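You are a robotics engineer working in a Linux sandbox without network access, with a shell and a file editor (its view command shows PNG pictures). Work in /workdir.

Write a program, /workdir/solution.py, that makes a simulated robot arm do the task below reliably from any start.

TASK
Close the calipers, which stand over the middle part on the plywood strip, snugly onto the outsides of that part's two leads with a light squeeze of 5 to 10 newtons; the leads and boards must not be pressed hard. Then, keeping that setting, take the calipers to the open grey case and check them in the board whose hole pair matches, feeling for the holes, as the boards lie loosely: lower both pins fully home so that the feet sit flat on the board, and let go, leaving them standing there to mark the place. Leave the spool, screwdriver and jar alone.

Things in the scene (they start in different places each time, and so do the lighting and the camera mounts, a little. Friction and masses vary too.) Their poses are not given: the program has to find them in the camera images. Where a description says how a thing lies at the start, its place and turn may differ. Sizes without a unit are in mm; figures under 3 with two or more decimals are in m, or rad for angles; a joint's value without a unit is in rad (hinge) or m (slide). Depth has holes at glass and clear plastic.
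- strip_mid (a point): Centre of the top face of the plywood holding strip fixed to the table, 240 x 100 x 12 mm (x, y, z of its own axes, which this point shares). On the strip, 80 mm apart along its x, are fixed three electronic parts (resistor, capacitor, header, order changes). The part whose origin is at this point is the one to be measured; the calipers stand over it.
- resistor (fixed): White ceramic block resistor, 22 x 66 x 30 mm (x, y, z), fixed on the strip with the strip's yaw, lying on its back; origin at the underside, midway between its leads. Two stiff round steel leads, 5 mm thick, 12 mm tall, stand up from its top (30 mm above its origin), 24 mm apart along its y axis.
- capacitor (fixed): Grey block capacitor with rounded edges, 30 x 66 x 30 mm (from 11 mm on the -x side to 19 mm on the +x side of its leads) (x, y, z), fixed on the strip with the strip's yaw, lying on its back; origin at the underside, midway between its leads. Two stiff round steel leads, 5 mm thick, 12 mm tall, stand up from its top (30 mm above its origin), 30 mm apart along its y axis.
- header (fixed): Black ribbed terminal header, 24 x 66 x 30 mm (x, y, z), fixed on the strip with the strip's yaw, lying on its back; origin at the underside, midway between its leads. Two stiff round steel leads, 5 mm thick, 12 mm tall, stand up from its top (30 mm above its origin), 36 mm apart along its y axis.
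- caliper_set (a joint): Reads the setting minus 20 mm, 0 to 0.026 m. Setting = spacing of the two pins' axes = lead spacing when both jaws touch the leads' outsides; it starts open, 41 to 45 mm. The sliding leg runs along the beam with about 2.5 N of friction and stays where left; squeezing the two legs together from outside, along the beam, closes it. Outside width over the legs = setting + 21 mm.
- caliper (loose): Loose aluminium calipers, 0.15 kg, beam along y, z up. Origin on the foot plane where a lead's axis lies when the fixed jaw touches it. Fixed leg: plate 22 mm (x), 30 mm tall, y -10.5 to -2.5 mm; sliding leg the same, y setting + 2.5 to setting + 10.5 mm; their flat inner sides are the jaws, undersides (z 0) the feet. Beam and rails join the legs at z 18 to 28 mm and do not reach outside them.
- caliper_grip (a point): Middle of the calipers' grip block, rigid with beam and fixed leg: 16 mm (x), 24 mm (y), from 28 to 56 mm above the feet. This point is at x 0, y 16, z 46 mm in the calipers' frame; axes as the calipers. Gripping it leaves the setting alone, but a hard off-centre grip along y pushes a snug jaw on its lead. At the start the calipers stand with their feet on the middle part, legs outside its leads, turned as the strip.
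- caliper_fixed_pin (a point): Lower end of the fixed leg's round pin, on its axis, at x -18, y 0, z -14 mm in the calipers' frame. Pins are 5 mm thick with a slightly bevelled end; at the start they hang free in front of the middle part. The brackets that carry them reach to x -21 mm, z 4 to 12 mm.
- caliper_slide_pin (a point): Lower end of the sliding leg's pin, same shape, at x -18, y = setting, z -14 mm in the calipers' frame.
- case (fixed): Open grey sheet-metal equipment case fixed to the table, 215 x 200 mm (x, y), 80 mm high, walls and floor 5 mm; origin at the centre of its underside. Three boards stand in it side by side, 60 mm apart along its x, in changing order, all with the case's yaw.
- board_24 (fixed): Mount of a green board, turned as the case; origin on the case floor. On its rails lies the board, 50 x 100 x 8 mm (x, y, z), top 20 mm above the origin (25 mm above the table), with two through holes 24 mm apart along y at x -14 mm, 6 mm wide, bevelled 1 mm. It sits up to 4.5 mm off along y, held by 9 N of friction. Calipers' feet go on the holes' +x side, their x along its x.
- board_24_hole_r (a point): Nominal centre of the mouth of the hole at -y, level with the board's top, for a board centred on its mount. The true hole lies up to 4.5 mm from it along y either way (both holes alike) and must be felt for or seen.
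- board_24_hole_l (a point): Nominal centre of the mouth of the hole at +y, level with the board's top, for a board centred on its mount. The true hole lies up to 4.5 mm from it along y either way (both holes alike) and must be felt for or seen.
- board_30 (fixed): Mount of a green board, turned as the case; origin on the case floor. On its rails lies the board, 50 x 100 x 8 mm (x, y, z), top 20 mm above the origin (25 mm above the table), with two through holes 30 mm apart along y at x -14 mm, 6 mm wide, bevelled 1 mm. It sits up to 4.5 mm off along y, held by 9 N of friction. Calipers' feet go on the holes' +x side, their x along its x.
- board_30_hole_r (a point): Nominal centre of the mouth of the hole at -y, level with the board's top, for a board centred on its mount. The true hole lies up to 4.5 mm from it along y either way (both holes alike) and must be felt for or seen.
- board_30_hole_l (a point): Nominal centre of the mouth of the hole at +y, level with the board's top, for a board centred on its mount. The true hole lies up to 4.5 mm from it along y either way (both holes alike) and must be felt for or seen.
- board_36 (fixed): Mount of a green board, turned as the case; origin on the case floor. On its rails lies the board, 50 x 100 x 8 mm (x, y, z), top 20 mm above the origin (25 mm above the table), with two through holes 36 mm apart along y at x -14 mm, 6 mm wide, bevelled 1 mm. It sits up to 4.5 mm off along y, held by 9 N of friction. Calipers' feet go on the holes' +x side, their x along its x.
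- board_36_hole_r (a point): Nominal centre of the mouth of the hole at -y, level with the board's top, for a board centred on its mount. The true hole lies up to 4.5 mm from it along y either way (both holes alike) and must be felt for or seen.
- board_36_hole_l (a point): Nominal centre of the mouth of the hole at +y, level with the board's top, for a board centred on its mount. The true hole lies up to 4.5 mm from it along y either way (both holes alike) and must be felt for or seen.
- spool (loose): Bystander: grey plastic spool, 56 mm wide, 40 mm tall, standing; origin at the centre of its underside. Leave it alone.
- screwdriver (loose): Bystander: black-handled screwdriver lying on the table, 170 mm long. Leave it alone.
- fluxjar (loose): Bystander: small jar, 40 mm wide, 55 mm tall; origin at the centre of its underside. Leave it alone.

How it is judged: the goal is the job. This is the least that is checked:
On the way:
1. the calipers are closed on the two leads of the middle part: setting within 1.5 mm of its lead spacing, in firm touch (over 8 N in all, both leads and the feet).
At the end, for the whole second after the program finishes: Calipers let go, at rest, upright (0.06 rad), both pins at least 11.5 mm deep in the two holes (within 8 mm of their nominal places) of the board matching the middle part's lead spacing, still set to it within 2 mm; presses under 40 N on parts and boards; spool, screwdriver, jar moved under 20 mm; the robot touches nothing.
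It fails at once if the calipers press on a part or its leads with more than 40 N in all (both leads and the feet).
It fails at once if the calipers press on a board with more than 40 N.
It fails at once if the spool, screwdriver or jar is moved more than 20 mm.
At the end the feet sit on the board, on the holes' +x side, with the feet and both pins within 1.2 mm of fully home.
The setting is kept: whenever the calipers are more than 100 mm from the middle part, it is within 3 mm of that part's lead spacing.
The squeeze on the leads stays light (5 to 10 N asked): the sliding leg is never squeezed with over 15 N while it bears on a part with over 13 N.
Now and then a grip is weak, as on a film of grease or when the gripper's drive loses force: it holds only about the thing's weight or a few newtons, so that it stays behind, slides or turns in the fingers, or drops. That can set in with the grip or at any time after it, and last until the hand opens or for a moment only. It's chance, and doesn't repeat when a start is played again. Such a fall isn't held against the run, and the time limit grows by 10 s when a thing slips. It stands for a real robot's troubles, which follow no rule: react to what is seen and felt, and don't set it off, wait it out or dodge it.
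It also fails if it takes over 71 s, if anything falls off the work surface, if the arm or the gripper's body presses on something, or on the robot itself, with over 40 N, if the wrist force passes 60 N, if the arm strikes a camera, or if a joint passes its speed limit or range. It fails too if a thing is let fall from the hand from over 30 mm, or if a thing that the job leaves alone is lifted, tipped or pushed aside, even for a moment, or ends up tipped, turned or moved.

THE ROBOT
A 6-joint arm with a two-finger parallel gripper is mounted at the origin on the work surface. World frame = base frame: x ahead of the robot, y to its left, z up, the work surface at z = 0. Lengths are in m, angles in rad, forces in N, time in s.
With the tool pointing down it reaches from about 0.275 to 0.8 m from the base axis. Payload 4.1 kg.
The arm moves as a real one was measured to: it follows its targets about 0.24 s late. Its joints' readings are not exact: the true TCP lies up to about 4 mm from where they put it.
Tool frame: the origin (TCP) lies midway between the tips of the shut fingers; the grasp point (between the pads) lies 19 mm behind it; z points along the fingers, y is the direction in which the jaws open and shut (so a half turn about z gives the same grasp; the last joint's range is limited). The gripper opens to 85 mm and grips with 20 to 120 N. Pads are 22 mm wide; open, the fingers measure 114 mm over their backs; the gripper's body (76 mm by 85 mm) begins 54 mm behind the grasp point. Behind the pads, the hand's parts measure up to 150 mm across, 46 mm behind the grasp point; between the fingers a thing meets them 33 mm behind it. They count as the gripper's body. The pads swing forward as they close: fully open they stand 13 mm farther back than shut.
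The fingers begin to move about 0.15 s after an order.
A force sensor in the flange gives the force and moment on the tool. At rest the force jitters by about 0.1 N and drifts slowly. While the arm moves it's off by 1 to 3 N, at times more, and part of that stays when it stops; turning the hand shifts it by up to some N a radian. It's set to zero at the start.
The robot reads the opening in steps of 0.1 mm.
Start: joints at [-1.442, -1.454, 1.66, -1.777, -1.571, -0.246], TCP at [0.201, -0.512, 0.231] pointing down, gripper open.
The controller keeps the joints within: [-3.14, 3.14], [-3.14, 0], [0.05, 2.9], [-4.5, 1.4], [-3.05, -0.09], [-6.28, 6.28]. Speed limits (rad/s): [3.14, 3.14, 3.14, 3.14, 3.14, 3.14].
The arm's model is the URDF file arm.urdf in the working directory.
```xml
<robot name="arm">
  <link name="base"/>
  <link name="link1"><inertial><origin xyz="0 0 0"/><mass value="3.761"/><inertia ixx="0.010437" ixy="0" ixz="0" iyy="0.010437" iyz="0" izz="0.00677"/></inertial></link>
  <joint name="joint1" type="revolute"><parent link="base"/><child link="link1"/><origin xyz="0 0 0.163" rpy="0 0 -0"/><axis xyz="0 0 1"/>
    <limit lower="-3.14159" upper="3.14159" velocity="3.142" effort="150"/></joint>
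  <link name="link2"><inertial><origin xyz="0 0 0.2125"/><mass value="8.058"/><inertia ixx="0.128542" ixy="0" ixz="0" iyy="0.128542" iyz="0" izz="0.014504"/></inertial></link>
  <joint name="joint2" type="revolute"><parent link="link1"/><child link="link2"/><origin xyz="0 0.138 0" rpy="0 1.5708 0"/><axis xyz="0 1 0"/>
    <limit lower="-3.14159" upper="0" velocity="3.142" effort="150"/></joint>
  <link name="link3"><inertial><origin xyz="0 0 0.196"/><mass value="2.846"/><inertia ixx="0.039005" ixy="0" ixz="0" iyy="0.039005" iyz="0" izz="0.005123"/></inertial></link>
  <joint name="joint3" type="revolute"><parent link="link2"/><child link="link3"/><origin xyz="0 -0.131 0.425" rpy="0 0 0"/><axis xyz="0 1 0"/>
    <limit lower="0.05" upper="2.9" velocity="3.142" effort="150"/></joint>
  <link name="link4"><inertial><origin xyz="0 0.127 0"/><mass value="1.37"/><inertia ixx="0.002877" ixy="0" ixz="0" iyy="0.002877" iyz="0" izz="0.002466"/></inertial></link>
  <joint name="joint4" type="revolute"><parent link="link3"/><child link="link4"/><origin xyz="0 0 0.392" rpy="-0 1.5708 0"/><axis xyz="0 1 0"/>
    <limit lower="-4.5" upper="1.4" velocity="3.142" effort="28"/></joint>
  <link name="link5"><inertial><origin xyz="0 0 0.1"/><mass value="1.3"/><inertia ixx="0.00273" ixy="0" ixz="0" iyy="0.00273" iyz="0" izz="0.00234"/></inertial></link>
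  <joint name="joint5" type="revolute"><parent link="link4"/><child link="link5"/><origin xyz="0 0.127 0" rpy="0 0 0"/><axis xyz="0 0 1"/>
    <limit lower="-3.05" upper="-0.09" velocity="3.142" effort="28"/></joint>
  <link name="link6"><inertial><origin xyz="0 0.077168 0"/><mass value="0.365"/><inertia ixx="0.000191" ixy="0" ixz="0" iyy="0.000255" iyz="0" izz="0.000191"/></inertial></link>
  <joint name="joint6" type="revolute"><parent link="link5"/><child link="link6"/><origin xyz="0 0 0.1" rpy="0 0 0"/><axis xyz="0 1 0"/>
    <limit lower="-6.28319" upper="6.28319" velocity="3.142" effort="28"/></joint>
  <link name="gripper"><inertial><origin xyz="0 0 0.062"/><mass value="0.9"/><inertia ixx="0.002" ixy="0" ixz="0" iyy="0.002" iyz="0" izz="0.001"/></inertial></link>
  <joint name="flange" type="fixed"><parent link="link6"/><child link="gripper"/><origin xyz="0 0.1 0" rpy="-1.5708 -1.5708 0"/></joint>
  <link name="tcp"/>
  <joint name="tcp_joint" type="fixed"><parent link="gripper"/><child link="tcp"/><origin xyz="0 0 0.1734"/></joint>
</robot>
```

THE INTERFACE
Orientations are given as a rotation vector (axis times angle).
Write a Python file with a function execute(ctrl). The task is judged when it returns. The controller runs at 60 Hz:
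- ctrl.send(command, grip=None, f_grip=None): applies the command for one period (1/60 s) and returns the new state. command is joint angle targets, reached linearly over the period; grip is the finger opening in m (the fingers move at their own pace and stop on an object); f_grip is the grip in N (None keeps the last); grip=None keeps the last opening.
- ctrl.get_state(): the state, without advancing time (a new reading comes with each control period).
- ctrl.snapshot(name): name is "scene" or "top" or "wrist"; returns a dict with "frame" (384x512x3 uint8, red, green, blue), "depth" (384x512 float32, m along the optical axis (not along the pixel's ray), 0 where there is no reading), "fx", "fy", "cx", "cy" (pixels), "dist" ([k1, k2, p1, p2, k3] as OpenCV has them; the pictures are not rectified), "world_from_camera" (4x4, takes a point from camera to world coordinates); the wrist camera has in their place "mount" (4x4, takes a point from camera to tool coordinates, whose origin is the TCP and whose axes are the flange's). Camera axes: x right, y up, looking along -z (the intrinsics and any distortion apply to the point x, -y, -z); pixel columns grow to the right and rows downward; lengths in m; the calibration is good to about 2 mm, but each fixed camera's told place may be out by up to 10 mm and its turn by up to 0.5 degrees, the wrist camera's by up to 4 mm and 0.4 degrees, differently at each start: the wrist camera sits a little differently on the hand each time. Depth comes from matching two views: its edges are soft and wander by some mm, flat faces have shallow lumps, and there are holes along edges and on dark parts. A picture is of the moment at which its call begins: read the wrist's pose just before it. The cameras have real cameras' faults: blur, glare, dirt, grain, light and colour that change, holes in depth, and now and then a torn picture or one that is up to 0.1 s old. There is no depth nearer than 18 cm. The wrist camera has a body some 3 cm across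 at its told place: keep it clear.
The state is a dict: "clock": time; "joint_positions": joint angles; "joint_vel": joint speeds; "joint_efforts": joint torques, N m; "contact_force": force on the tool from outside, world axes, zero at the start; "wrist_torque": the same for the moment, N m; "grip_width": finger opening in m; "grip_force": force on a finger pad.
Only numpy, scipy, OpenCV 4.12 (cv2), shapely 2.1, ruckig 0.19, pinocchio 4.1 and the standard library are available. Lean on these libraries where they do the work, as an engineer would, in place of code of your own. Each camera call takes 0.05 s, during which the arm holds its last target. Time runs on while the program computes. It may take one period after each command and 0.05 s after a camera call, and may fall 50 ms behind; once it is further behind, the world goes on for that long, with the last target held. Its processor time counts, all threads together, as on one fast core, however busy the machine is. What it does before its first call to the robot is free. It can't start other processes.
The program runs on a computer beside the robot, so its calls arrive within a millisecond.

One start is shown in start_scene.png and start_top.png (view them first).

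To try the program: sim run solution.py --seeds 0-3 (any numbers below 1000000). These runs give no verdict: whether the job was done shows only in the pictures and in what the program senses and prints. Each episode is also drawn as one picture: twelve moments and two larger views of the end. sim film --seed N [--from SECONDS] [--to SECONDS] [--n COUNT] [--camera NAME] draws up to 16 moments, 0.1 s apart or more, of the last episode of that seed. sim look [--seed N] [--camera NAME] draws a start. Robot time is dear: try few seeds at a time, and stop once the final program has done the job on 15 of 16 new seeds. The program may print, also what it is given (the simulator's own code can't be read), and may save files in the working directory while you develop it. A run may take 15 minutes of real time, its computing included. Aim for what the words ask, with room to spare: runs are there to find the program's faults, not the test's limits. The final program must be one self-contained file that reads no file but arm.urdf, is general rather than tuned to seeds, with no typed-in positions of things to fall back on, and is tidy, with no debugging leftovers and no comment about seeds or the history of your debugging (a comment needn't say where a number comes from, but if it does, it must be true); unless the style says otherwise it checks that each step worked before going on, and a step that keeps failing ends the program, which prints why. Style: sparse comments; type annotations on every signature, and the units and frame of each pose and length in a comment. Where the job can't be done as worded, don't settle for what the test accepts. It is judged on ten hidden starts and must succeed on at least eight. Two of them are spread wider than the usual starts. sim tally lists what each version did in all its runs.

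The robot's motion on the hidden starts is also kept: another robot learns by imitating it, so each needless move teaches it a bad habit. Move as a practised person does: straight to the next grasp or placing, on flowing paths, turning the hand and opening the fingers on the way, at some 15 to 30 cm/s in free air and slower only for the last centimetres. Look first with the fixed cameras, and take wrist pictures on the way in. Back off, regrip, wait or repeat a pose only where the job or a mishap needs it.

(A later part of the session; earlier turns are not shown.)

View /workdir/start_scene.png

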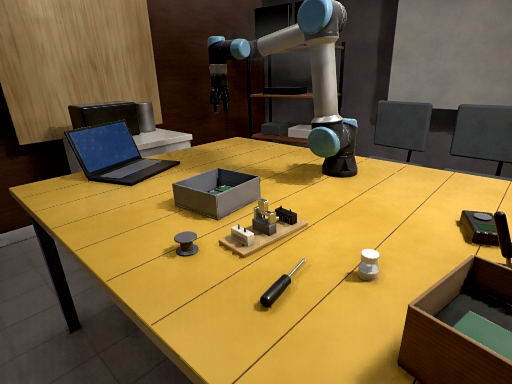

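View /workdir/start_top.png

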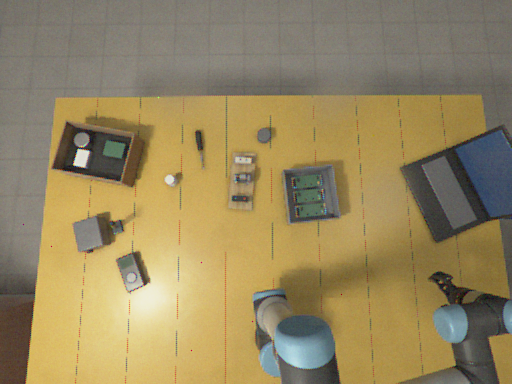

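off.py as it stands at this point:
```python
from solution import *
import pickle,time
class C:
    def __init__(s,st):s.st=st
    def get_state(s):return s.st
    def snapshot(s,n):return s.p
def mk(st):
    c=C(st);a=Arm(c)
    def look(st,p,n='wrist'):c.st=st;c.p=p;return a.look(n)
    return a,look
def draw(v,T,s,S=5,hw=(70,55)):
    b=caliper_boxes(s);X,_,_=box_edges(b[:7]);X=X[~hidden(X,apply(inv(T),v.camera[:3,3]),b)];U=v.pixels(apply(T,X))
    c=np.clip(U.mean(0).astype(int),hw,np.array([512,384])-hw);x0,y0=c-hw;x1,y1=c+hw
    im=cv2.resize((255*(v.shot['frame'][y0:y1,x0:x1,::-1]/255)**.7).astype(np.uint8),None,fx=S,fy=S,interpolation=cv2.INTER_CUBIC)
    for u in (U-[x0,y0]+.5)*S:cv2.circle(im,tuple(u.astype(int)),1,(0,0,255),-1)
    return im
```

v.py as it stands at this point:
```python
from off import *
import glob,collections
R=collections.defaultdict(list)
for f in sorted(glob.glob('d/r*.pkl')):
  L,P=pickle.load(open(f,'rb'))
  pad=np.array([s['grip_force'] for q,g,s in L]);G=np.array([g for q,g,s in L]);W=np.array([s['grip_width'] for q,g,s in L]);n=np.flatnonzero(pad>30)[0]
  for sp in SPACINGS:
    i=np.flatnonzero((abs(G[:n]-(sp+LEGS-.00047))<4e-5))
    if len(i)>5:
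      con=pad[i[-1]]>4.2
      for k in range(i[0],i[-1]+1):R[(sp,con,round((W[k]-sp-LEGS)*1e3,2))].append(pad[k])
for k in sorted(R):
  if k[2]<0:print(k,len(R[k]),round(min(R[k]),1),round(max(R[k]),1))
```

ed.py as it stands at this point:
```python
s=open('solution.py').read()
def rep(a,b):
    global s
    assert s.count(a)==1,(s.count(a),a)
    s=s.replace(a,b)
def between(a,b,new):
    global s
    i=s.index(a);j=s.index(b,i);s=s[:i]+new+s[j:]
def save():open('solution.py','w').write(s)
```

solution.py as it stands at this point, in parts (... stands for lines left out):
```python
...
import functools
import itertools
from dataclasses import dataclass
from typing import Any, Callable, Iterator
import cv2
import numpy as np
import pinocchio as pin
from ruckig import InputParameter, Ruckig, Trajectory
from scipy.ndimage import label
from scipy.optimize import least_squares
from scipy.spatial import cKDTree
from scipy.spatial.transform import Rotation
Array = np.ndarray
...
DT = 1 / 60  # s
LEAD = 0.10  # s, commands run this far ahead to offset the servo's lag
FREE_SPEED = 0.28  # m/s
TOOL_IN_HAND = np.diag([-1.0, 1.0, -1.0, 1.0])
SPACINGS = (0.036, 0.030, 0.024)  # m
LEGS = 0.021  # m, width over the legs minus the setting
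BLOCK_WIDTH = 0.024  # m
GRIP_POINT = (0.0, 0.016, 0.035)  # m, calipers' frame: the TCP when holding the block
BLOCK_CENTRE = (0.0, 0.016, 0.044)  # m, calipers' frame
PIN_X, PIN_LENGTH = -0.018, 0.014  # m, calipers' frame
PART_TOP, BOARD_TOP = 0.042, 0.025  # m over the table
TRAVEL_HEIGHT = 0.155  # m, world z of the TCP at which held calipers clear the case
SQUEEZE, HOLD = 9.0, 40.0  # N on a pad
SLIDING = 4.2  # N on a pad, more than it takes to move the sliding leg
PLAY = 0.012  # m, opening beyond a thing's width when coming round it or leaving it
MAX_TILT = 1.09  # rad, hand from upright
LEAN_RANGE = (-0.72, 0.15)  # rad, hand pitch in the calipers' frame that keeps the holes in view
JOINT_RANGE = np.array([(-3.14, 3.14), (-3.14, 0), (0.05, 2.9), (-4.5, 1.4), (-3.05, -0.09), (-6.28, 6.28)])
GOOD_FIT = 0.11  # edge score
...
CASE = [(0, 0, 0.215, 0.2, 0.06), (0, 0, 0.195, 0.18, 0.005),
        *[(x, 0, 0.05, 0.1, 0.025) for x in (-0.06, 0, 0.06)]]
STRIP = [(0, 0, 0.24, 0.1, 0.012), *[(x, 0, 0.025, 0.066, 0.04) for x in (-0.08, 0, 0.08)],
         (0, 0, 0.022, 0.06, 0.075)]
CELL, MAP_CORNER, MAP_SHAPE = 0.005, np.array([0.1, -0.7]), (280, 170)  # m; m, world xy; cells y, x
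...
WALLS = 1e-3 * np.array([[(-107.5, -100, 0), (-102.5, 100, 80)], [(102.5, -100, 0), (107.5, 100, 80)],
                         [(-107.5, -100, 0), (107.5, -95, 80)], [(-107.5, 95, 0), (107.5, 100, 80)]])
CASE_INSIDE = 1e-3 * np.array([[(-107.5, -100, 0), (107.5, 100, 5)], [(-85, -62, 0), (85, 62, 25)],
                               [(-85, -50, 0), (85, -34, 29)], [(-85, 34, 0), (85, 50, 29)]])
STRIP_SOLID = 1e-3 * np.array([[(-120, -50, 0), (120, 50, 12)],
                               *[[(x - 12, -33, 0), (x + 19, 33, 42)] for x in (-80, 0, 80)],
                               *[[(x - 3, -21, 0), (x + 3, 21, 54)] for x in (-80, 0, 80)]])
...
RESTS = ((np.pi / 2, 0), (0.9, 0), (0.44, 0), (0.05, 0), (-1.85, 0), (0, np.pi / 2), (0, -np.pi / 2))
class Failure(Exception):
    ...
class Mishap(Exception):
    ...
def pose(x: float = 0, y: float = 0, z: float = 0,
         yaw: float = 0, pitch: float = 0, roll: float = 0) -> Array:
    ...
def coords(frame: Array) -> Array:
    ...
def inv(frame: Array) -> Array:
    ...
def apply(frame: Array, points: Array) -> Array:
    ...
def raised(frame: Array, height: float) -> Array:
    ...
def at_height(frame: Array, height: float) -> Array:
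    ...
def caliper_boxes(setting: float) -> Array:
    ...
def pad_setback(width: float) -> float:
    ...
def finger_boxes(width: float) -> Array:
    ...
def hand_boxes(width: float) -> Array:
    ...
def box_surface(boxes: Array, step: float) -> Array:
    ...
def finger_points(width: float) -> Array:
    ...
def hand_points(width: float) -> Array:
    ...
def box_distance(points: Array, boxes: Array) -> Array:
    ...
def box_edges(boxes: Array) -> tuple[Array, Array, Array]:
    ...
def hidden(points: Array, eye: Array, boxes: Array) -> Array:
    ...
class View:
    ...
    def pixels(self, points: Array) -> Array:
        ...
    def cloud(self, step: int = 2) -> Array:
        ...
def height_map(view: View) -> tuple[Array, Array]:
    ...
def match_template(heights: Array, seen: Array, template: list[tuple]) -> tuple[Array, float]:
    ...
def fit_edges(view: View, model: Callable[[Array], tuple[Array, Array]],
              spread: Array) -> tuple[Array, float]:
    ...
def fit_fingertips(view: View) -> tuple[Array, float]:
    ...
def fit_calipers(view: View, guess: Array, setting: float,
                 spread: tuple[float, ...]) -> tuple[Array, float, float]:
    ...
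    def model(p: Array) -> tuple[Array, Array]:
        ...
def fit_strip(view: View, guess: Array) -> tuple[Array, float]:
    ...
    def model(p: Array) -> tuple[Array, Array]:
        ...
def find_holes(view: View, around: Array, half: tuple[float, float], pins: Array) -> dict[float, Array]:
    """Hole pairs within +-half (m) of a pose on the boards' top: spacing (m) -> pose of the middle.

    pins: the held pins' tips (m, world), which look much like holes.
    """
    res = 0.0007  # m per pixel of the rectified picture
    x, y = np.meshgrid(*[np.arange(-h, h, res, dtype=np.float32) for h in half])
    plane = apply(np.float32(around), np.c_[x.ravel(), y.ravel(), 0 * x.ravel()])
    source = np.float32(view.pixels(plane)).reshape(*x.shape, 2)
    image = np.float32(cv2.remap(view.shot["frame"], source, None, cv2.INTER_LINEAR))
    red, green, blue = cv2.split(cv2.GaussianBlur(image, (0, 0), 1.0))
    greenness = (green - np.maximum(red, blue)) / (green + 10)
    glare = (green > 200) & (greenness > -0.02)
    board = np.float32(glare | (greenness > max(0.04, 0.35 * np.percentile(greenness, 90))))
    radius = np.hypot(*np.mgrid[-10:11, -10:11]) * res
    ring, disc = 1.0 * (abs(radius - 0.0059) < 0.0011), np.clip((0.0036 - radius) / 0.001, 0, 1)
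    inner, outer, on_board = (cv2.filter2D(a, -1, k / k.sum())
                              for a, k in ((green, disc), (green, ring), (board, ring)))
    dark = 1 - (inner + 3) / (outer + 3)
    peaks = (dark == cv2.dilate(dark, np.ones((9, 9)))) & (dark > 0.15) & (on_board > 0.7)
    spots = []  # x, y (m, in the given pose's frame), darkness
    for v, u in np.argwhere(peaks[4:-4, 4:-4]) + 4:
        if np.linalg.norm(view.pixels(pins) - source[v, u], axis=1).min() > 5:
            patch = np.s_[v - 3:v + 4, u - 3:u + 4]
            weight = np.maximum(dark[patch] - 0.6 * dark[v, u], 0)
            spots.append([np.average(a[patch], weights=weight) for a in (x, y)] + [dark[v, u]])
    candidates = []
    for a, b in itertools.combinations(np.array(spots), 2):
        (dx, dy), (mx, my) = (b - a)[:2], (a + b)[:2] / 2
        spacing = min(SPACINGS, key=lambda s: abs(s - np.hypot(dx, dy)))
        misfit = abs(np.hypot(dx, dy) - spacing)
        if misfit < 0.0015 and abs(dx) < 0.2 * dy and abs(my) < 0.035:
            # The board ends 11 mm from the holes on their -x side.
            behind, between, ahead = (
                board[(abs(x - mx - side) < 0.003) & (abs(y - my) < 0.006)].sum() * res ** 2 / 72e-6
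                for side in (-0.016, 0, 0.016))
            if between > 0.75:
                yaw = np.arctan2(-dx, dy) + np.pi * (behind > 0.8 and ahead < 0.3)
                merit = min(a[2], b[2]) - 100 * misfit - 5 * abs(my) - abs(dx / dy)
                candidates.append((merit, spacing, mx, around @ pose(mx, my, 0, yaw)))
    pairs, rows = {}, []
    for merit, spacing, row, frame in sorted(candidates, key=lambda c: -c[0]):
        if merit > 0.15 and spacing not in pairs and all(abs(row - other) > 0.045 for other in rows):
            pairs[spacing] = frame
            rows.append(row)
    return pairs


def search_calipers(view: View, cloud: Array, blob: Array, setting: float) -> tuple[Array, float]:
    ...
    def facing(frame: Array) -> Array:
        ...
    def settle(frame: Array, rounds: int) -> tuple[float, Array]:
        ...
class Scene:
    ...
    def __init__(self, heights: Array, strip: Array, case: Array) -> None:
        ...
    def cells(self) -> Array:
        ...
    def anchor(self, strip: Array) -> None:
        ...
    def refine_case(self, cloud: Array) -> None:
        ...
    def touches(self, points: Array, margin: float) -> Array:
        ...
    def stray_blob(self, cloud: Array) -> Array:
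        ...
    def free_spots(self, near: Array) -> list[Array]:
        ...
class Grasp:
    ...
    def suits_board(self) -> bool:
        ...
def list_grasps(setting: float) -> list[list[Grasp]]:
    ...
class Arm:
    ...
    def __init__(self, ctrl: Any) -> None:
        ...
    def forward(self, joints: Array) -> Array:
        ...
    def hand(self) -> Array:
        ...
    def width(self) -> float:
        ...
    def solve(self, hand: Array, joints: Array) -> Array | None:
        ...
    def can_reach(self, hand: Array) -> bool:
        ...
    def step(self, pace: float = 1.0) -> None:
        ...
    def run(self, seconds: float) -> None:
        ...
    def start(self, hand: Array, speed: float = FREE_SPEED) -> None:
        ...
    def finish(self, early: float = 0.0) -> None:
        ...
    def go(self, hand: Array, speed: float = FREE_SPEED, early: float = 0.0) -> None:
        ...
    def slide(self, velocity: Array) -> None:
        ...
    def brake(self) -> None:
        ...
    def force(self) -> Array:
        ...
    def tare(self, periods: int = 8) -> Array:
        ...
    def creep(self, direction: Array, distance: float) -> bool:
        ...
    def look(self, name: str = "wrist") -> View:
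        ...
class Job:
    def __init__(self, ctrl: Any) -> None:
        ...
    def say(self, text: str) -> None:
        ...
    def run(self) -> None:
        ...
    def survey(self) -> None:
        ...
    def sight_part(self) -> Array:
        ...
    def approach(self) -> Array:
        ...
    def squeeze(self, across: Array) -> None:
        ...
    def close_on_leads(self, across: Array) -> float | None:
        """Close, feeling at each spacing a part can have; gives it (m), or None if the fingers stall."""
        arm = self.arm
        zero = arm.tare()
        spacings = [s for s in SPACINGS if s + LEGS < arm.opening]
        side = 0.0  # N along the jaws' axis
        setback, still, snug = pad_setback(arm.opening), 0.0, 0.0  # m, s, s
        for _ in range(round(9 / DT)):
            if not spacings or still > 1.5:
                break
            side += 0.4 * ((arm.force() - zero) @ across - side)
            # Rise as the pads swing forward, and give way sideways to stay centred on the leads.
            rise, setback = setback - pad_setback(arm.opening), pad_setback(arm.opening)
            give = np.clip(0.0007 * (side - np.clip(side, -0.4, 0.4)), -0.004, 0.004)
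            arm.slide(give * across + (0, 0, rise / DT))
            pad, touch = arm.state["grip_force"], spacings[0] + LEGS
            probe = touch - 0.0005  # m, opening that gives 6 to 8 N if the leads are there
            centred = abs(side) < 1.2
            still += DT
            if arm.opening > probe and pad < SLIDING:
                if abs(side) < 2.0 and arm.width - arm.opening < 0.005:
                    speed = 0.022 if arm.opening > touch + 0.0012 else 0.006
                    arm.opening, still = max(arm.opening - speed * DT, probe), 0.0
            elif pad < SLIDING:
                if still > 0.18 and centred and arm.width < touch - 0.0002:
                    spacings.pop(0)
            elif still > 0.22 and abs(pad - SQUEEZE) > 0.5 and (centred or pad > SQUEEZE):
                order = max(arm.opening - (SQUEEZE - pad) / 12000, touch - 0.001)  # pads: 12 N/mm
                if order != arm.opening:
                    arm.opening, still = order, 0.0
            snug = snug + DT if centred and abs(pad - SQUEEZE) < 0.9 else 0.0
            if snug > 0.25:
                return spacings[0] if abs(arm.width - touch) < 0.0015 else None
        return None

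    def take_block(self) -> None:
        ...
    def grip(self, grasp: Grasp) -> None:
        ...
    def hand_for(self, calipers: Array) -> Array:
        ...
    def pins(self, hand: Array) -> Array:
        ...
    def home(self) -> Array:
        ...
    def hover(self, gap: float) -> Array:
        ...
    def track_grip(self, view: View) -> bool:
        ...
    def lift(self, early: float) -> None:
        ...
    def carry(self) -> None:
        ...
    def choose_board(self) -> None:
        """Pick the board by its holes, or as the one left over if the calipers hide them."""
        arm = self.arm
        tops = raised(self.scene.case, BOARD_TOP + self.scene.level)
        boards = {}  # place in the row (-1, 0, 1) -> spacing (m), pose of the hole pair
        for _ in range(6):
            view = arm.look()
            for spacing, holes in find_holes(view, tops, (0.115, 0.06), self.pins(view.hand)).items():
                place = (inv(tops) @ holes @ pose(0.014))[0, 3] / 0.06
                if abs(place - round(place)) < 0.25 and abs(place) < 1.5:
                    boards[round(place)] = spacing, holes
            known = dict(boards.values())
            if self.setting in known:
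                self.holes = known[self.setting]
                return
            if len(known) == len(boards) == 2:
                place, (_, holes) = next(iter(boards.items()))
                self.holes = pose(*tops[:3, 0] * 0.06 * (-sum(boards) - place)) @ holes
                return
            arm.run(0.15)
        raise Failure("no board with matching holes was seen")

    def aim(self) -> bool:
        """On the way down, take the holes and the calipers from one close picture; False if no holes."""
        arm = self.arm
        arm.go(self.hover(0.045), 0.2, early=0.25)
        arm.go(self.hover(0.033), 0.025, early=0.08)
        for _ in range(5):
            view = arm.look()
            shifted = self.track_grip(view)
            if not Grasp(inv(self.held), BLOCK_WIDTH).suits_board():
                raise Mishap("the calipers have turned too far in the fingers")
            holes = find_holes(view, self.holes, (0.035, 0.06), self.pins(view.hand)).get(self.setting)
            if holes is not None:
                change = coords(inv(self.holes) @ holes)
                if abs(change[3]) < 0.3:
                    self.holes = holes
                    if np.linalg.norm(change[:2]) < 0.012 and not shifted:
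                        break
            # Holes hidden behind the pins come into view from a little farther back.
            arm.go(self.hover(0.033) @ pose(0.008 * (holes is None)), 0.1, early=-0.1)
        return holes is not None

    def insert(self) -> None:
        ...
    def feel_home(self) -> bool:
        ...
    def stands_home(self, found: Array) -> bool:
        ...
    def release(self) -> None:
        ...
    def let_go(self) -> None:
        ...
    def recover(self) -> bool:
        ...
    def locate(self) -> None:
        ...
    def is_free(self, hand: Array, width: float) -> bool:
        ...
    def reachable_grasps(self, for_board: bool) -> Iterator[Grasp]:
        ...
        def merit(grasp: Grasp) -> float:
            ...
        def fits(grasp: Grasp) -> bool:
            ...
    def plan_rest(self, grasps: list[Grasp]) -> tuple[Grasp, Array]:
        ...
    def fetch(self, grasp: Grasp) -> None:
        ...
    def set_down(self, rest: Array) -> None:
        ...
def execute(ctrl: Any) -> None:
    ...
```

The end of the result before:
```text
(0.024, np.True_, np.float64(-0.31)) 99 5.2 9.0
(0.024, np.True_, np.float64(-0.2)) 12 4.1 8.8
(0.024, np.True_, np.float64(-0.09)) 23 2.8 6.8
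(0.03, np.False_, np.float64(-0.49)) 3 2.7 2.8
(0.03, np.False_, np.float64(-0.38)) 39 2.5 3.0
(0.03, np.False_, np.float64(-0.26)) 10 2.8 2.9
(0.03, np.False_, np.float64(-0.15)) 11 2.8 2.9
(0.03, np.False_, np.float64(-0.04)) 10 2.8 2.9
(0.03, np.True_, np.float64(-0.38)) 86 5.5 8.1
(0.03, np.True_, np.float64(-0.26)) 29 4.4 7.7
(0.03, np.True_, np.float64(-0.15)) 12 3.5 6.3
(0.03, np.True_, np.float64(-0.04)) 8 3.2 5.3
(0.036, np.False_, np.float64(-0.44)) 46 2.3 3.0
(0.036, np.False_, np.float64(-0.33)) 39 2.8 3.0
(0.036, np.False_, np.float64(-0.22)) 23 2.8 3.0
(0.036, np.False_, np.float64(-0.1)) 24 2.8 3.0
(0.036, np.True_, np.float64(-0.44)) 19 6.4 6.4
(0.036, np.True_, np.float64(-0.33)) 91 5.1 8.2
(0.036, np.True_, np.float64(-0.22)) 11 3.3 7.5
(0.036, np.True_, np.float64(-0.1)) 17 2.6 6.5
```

```bash
cd /workdir; sed -i 's/arm.width < touch - 0.0002/arm.width < touch - 0.0003/' solution.py; sim run solution.py --seeds 100-107 | grep -v drawn
```

```text
seed 100: ran (18.07 s, 0.12 s of it while the program computed)
  peaks (forces smoothed over 0.04 s; joint_speed as a share of its limit): {'wrist_N': 10.03, 'joint_speed': 0.52}
  printed:
      8.3 s  lead spacing 24 mm, squeezed with 8.6 N
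     16.7 s  done: the calipers stand in the matching board
seed 101: ran (16.75 s, 0.13 s of it while the program computed)
  peaks (forces smoothed over 0.04 s; joint_speed as a share of its limit): {'wrist_N': 11.32, 'joint_speed': 0.42}
  printed:
      7.2 s  lead spacing 30 mm, squeezed with 8.9 N
     15.4 s  done: the calipers stand in the matching board
seed 102: ran (17.94 s, 0.09 s of it while the program computed)
  peaks (forces smoothed over 0.04 s; joint_speed as a share of its limit): {'wrist_N': 8.78, 'joint_speed': 0.48}
  printed:
      8.3 s  lead spacing 24 mm, squeezed with 9.0 N
     16.6 s  done: the calipers stand in the matching board
seed 103: ran (16.05 s, 0.07 s of it while the program computed)
  peaks (forces smoothed over 0.04 s; joint_speed as a share of its limit): {'wrist_N': 8.45, 'joint_speed': 0.44}
  printed:
      7.1 s  lead spacing 30 mm, squeezed with 8.8 N
     14.7 s  done: the calipers stand in the matching board
seed 104: ran (21.76 s, 0.06 s of it while the program computed)
  peaks (forces smoothed over 0.04 s; joint_speed as a share of its limit): {'wrist_N': 7.87, 'joint_speed': 0.49}
  printed:
      8.2 s  lead spacing 24 mm, squeezed with 8.9 N
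     14.3 s  the matching holes are not on this board
     20.4 s  done: the calipers stand in the matching board
seed 105: ran (17.9 s, 0.08 s of it while the program computed)
  peaks (forces smoothed over 0.04 s; joint_speed as a share of its limit): {'wrist_N': 10.06, 'joint_speed': 0.42}
  printed:
      7.6 s  lead spacing 36 mm, squeezed with 8.8 N
     16.6 s  done: the calipers stand in the matching board
seed 106: ran (17.32 s, 0.14 s of it while the program computed)
  peaks (forces smoothed over 0.04 s; joint_speed as a share of its limit): {'wrist_N': 6.68, 'joint_speed': 0.43}
  printed:
      7.9 s  lead spacing 24 mm, squeezed with 8.9 N
     16.0 s  done: the calipers stand in the matching board
seed 107: ran (18.17 s, 0.11 s of it while the program computed)
  peaks (forces smoothed over 0.04 s; joint_speed as a share of its limit): {'wrist_N': 7.56, 'joint_speed': 0.42}
  printed:
      7.4 s  lead spacing 30 mm, squeezed with 9.1 N
     16.8 s  done: the calipers stand in the matching board
8 run
```

```bash
cd /workdir; cat solution.py harness.txt > t.py; sim run t.py --seeds 104 | grep -v drawn; cat > v.py <<'E'
from off import *
import glob,os
np.set_printoptions(suppress=True,linewidth=150)
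f=max(glob.glob('d/r*.pkl'),key=os.path.getmtime)
L,P=pickle.load(open(f,'rb'));a,look=mk(L[0][2]);a.mount_error=fit_fingertips(look(*P[1][1:]))[0]
H=height_map(look(*P[0][1:],'top'));case=raised(match_template(*H,CASE)[0],.025)
for k in range(5,len(P)):
  v=look(*P[k][1:]);print(k,P[k][1]['clock'],{s:coords(inv(case)@h)[[0,1,3]].round(3).tolist() for s,h in find_holes(v,case,(.115,.06),np.zeros((1,3))).items()})
I=[p[2]['frame'][...,::-1] for p in P[5:9]];I+=[I[0]*0]*(4-len(I))
cv2.imwrite('pics/a.png',cv2.resize(np.vstack([np.hstack(I[:2]),np.hstack(I[2:])]),None,fx=1.6,fy=1.6))
E
python3 v.py
```

View /workdir/pics/a.png

```text
seed 104: ran (21.76 s, 0.06 s of it while the program computed)
  peaks (forces smoothed over 0.04 s; joint_speed as a share of its limit): {'wrist_N': 7.87, 'joint_speed': 0.49}
  printed:
      8.2 s  lead spacing 24 mm, squeezed with 8.9 N
     14.3 s  the matching holes are not on this board
     20.4 s  done: the calipers stand in the matching board
    d/r70192_1182.pkl
1 run
5 11.1083 {0.03: [-0.06, -0.022, -0.001], 0.024: [0.061, -0.024, -0.001], 0.036: [0.001, -0.024, 0.006]}
6 12.6083 {0.036: [-0.008, -0.003, -0.012], 0.03: [0.072, -0.025, 0.01]}
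7 13.175 {0.036: [-0.008, -0.003, -0.015]}
8 13.425 {0.036: [-0.008, -0.003, -0.015]}
9 13.7583 {0.036: [-0.008, -0.003, -0.015], 0.03: [0.079, -0.025, 3.147]}
10 14.075 {0.036: [-0.008, -0.003, -0.013]}
11 14.9917 {0.036: [-0.008, -0.003, -0.015], 0.03: [-0.068, -0.002, -0.008]}
12 16.4417 {0.036: [-0.008, -0.003, -0.014], 0.024: [0.052, -0.005, -0.013]}
13 20.4083 {0.036: [-0.008, -0.004, -0.014], 0.03: [-0.068, -0.002, -0.013]}
```

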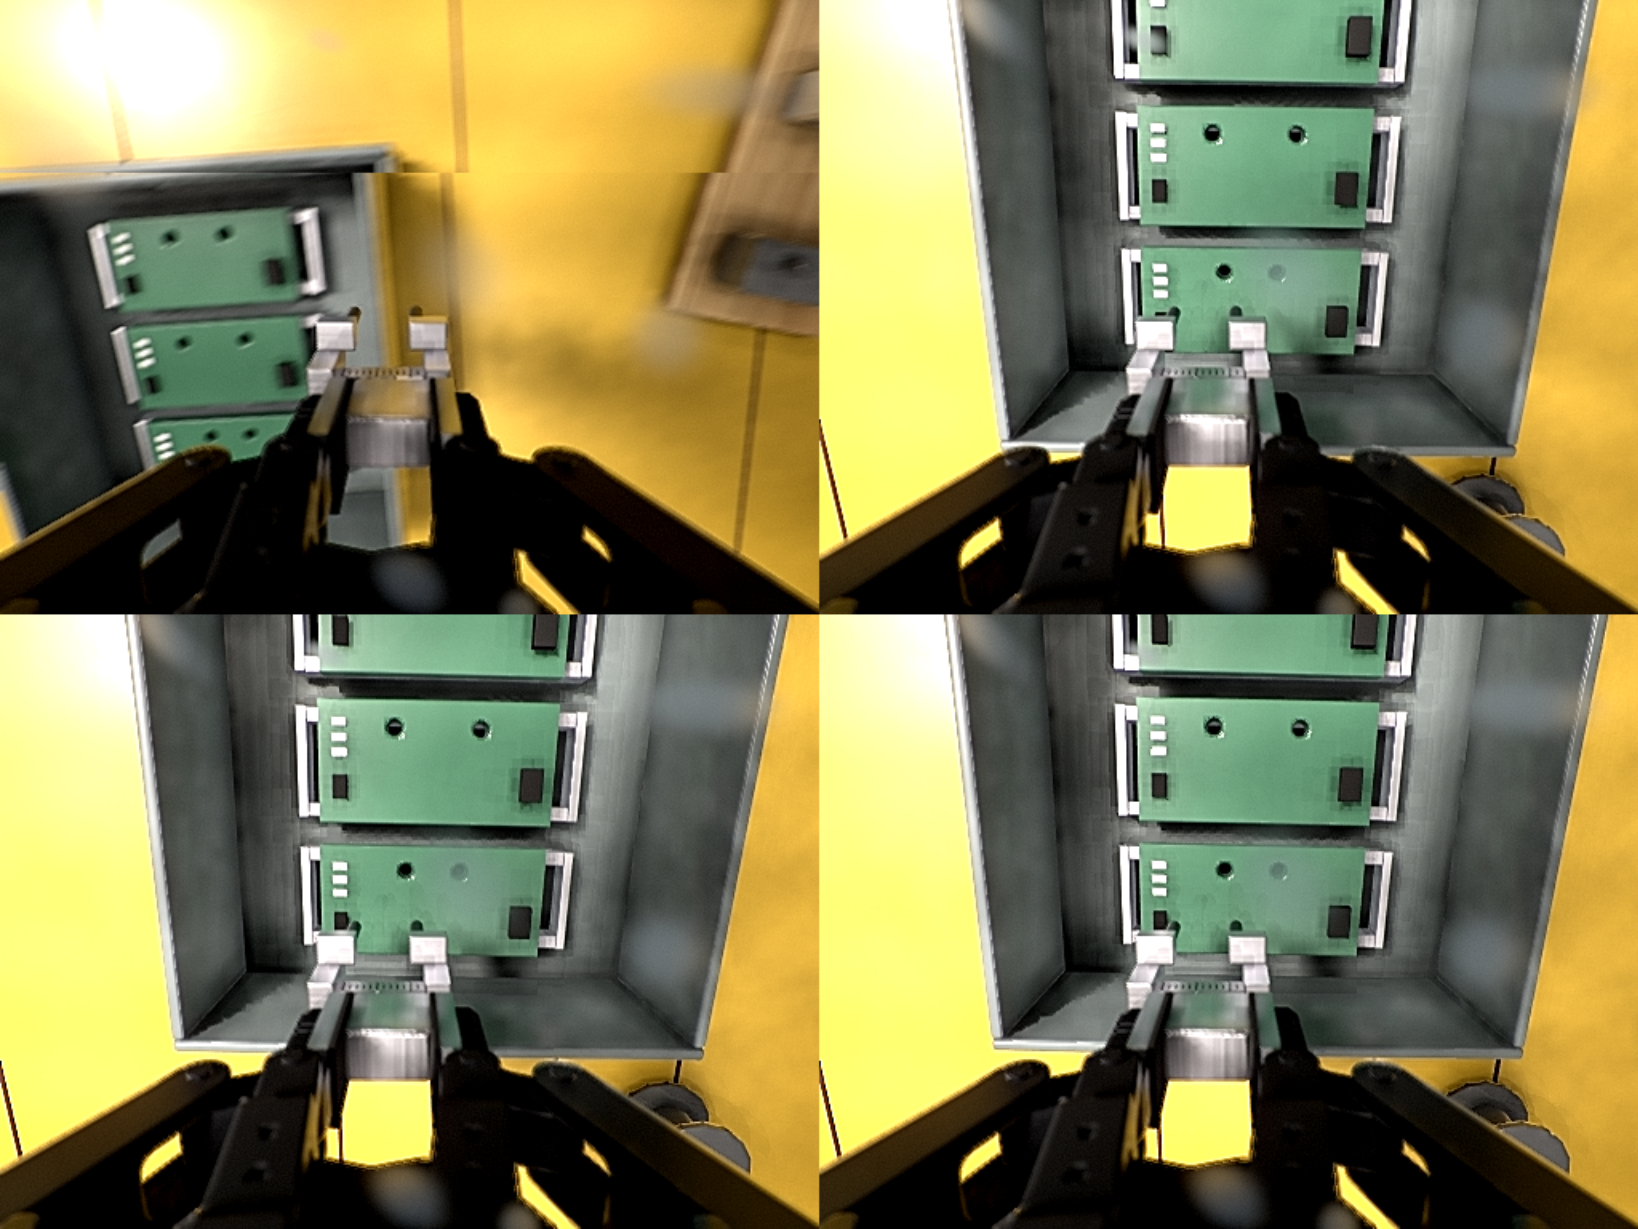

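```bash
cd /workdir; cat > v.py <<'E'
from off import *
import glob,os
good=bad=0
for f in sorted(glob.glob('d/r*.pkl')):
  L,P=pickle.load(open(f,'rb'));a,look=mk(L[0][2]);a.mount_error=fit_fingertips(look(*P[1][1:]))[0]
  H=height_map(look(*P[0][1:],'top'));case=raised(match_template(*H,CASE)[0],.025);R=[]
  for k in range(4,len(P)):
    if P[k][0]!='wrist':continue
    v=look(*P[k][1:])
    if v.width>.026 or v.hand[2,2]<.99:continue
    pins=apply(v.hand,np.array([(-.018,y-.016,-.048) for y in(0,.024,.03,.036)]))
    R+=[(k,s,*coords(inv(case)@h)[[0,1,3]]) for s,h in find_holes(v,case,(.115,.06),pins).items()]
  R=np.array(R).reshape(-1,5)
  for r in R:
    m=np.median(R[R[:,1]==r[1]],0);ph=np.median((R[:,2]+.044)%.06)
    if abs(r[2]-m[2])>.012 or abs(r[4])>.15 or abs((r[2]+.044)%.06-ph)>.012:bad+=1;print(f,r.round(3))
    else:good+=1
  if '70192' in f:print(R[R[:,1]==.024].round(3))
print(good,bad)
E
python3 v.py; python3 - <<'E'
from ed import *
rep("merit = min(a[2], b[2]) - 100 * misfit - 5 * abs(my) - abs(dx / dy)","merit = np.sqrt(a[2] * b[2]) - 100 * misfit - 4 * abs(my) - abs(dx / dy)")
rep("(dark > 0.15) & (on_board > 0.7)","(dark > 0.1) & (on_board > 0.7)")
rep("max(0.04, 0.35 * np.percentile","max(0.04, 0.28 * np.percentile")
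rep('''                place = (inv(tops) @ holes @ pose(0.014))[0, 3] / 0.06
                if abs(place - round(place)) < 0.25 and abs(place) < 1.5:
                    boards[round(place)] = spacing, holes
''','''                x, y = (inv(tops) @ holes @ pose(0.014))[:2, 3]  # m, the board's centre in the case
                place = round(x / 0.06)
                if abs(x - 0.06 * place) < 0.02 and abs(place) <= 1:
                    # A picture taken on the move can be late, so trust it only near the case's middle.
                    boards[place] = spacing, pose(*tops[:3, 1] * (np.clip(y, -0.008, 0.008) - y)) @ holes
''')
rep('''        for _ in range(5):
            view = arm.look()
            shifted''','''        # Holes behind the pins, glare or dirt on the lens come into view from a little to one side.
        for aside in ((0.01, 0.014), (0.01, -0.014), (0.025, 0), (0, 0.025), (0, 0)):  # m, calipers' xy
            view = arm.look()
            shifted''')
between("            # Holes hidden behind the pins","        return holes is not None",'''            arm.go(self.hand_for(raised(self.home() @ pose(*aside if holes is None else ()), PIN_LENGTH + 0.033)),
                   0.1, early=-0.1)
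''')
rep('''            arm.go(self.hand_for(raised(self.home() @ pose(*aside if holes is None else ()), PIN_LENGTH + 0.033)),
                   0.1, early=-0.1)
''','''            shift = self.holes[:3, :2] @ aside * (holes is None)
            arm.go(pose(*shift) @ self.hover(0.033), 0.1, early=-0.1)
''')
save()
E
python3 v.py
```

```text
d/r17618_963.pkl [ 5.     0.036  0.093 -0.008 -0.069]
d/r17618_963.pkl [ 5.     0.03   0.034  0.019 -0.031]
d/r17618_963.pkl [ 6.     0.036  0.05   0.006 -0.042]
d/r58888_3983.pkl [ 5.     0.03  -0.078 -0.008  0.032]
d/r58888_3983.pkl [ 9.0e+00  3.0e-02  5.2e-02 -2.0e-03  1.0e-03]
[[ 5.0e+00  2.4e-02  6.1e-02 -2.4e-02 -1.0e-03]
 [ 1.2e+01  2.4e-02  5.2e-02 -5.0e-03 -1.3e-02]]
138 5
d/r17618_963.pkl [ 5.     0.024  0.093 -0.015 -0.069]
d/r17618_963.pkl [ 5.     0.036 -0.027 -0.017 -0.141]
d/r17618_963.pkl [ 6.     0.036  0.05   0.006 -0.042]
d/r17618_963.pkl [ 6.     0.024 -0.071  0.015 -0.048]
d/r44819_869.pkl [ 4.     0.03  -0.024  0.014  0.012]
d/r4773_872.pkl [ 7.e+00  3.e-02  2.e-03 -6.e-03 -3.e-03]
d/r48741_942.pkl [ 5.     0.03  -0.047  0.018 -0.027]
d/r58888_3983.pkl [ 5.     0.03  -0.078 -0.008  0.032]
[[ 5.0e+00  2.4e-02  6.1e-02 -2.4e-02 -1.0e-03]
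 [ 6.0e+00  2.4e-02  5.2e-02 -5.0e-03 -1.9e-02]
 [ 7.0e+00  2.4e-02  5.2e-02 -4.0e-03 -9.0e-03]
 [ 8.0e+00  2.4e-02  5.2e-02 -5.0e-03 -3.0e-03]
 [ 9.0e+00  2.4e-02  5.2e-02 -5.0e-03 -3.0e-03]
 [ 1.0e+01  2.4e-02  5.2e-02 -4.0e-03 -4.0e-03]
 [ 1.1e+01  2.4e-02  5.2e-02 -5.0e-03 -1.5e-02]
 [ 1.2e+01  2.4e-02  5.2e-02 -5.0e-03 -1.3e-02]]
140 8
```

```bash
cd /workdir; cat > v2.py <<'E'
from off import *
I=[]
for f,k in(('r17618_963',5),('r17618_963',6),('r44819_869',4),('r48741_942',5)):
  L,P=pickle.load(open(f'd/{f}.pkl','rb'));a,look=mk(L[0][2]);a.mount_error=fit_fingertips(look(*P[1][1:]))[0]
  H=height_map(look(*P[0][1:],'top'));case=raised(match_template(*H,CASE)[0],.025);v=look(*P[k][1:]);im=cv2.resize(v.shot['frame'][...,::-1],None,fx=1.7,fy=1.7)
  for s,h in find_holes(v,case,(.115,.06),apply(v.hand,np.array([(-.018,y-.016,-.048) for y in(0,.024,.03,.036)]))).items():
    for u in v.pixels(apply(h,np.array([(0,-s/2,0),(0,s/2,0)]))):cv2.circle(im,tuple((u*1.7).astype(int)),9,(0,0,255))
  I.append(im)
cv2.imwrite('pics/a.png',np.vstack([np.hstack(I[:2]),np.hstack(I[2:])]))
E
python3 v2.py
```

View /workdir/pics/a.png

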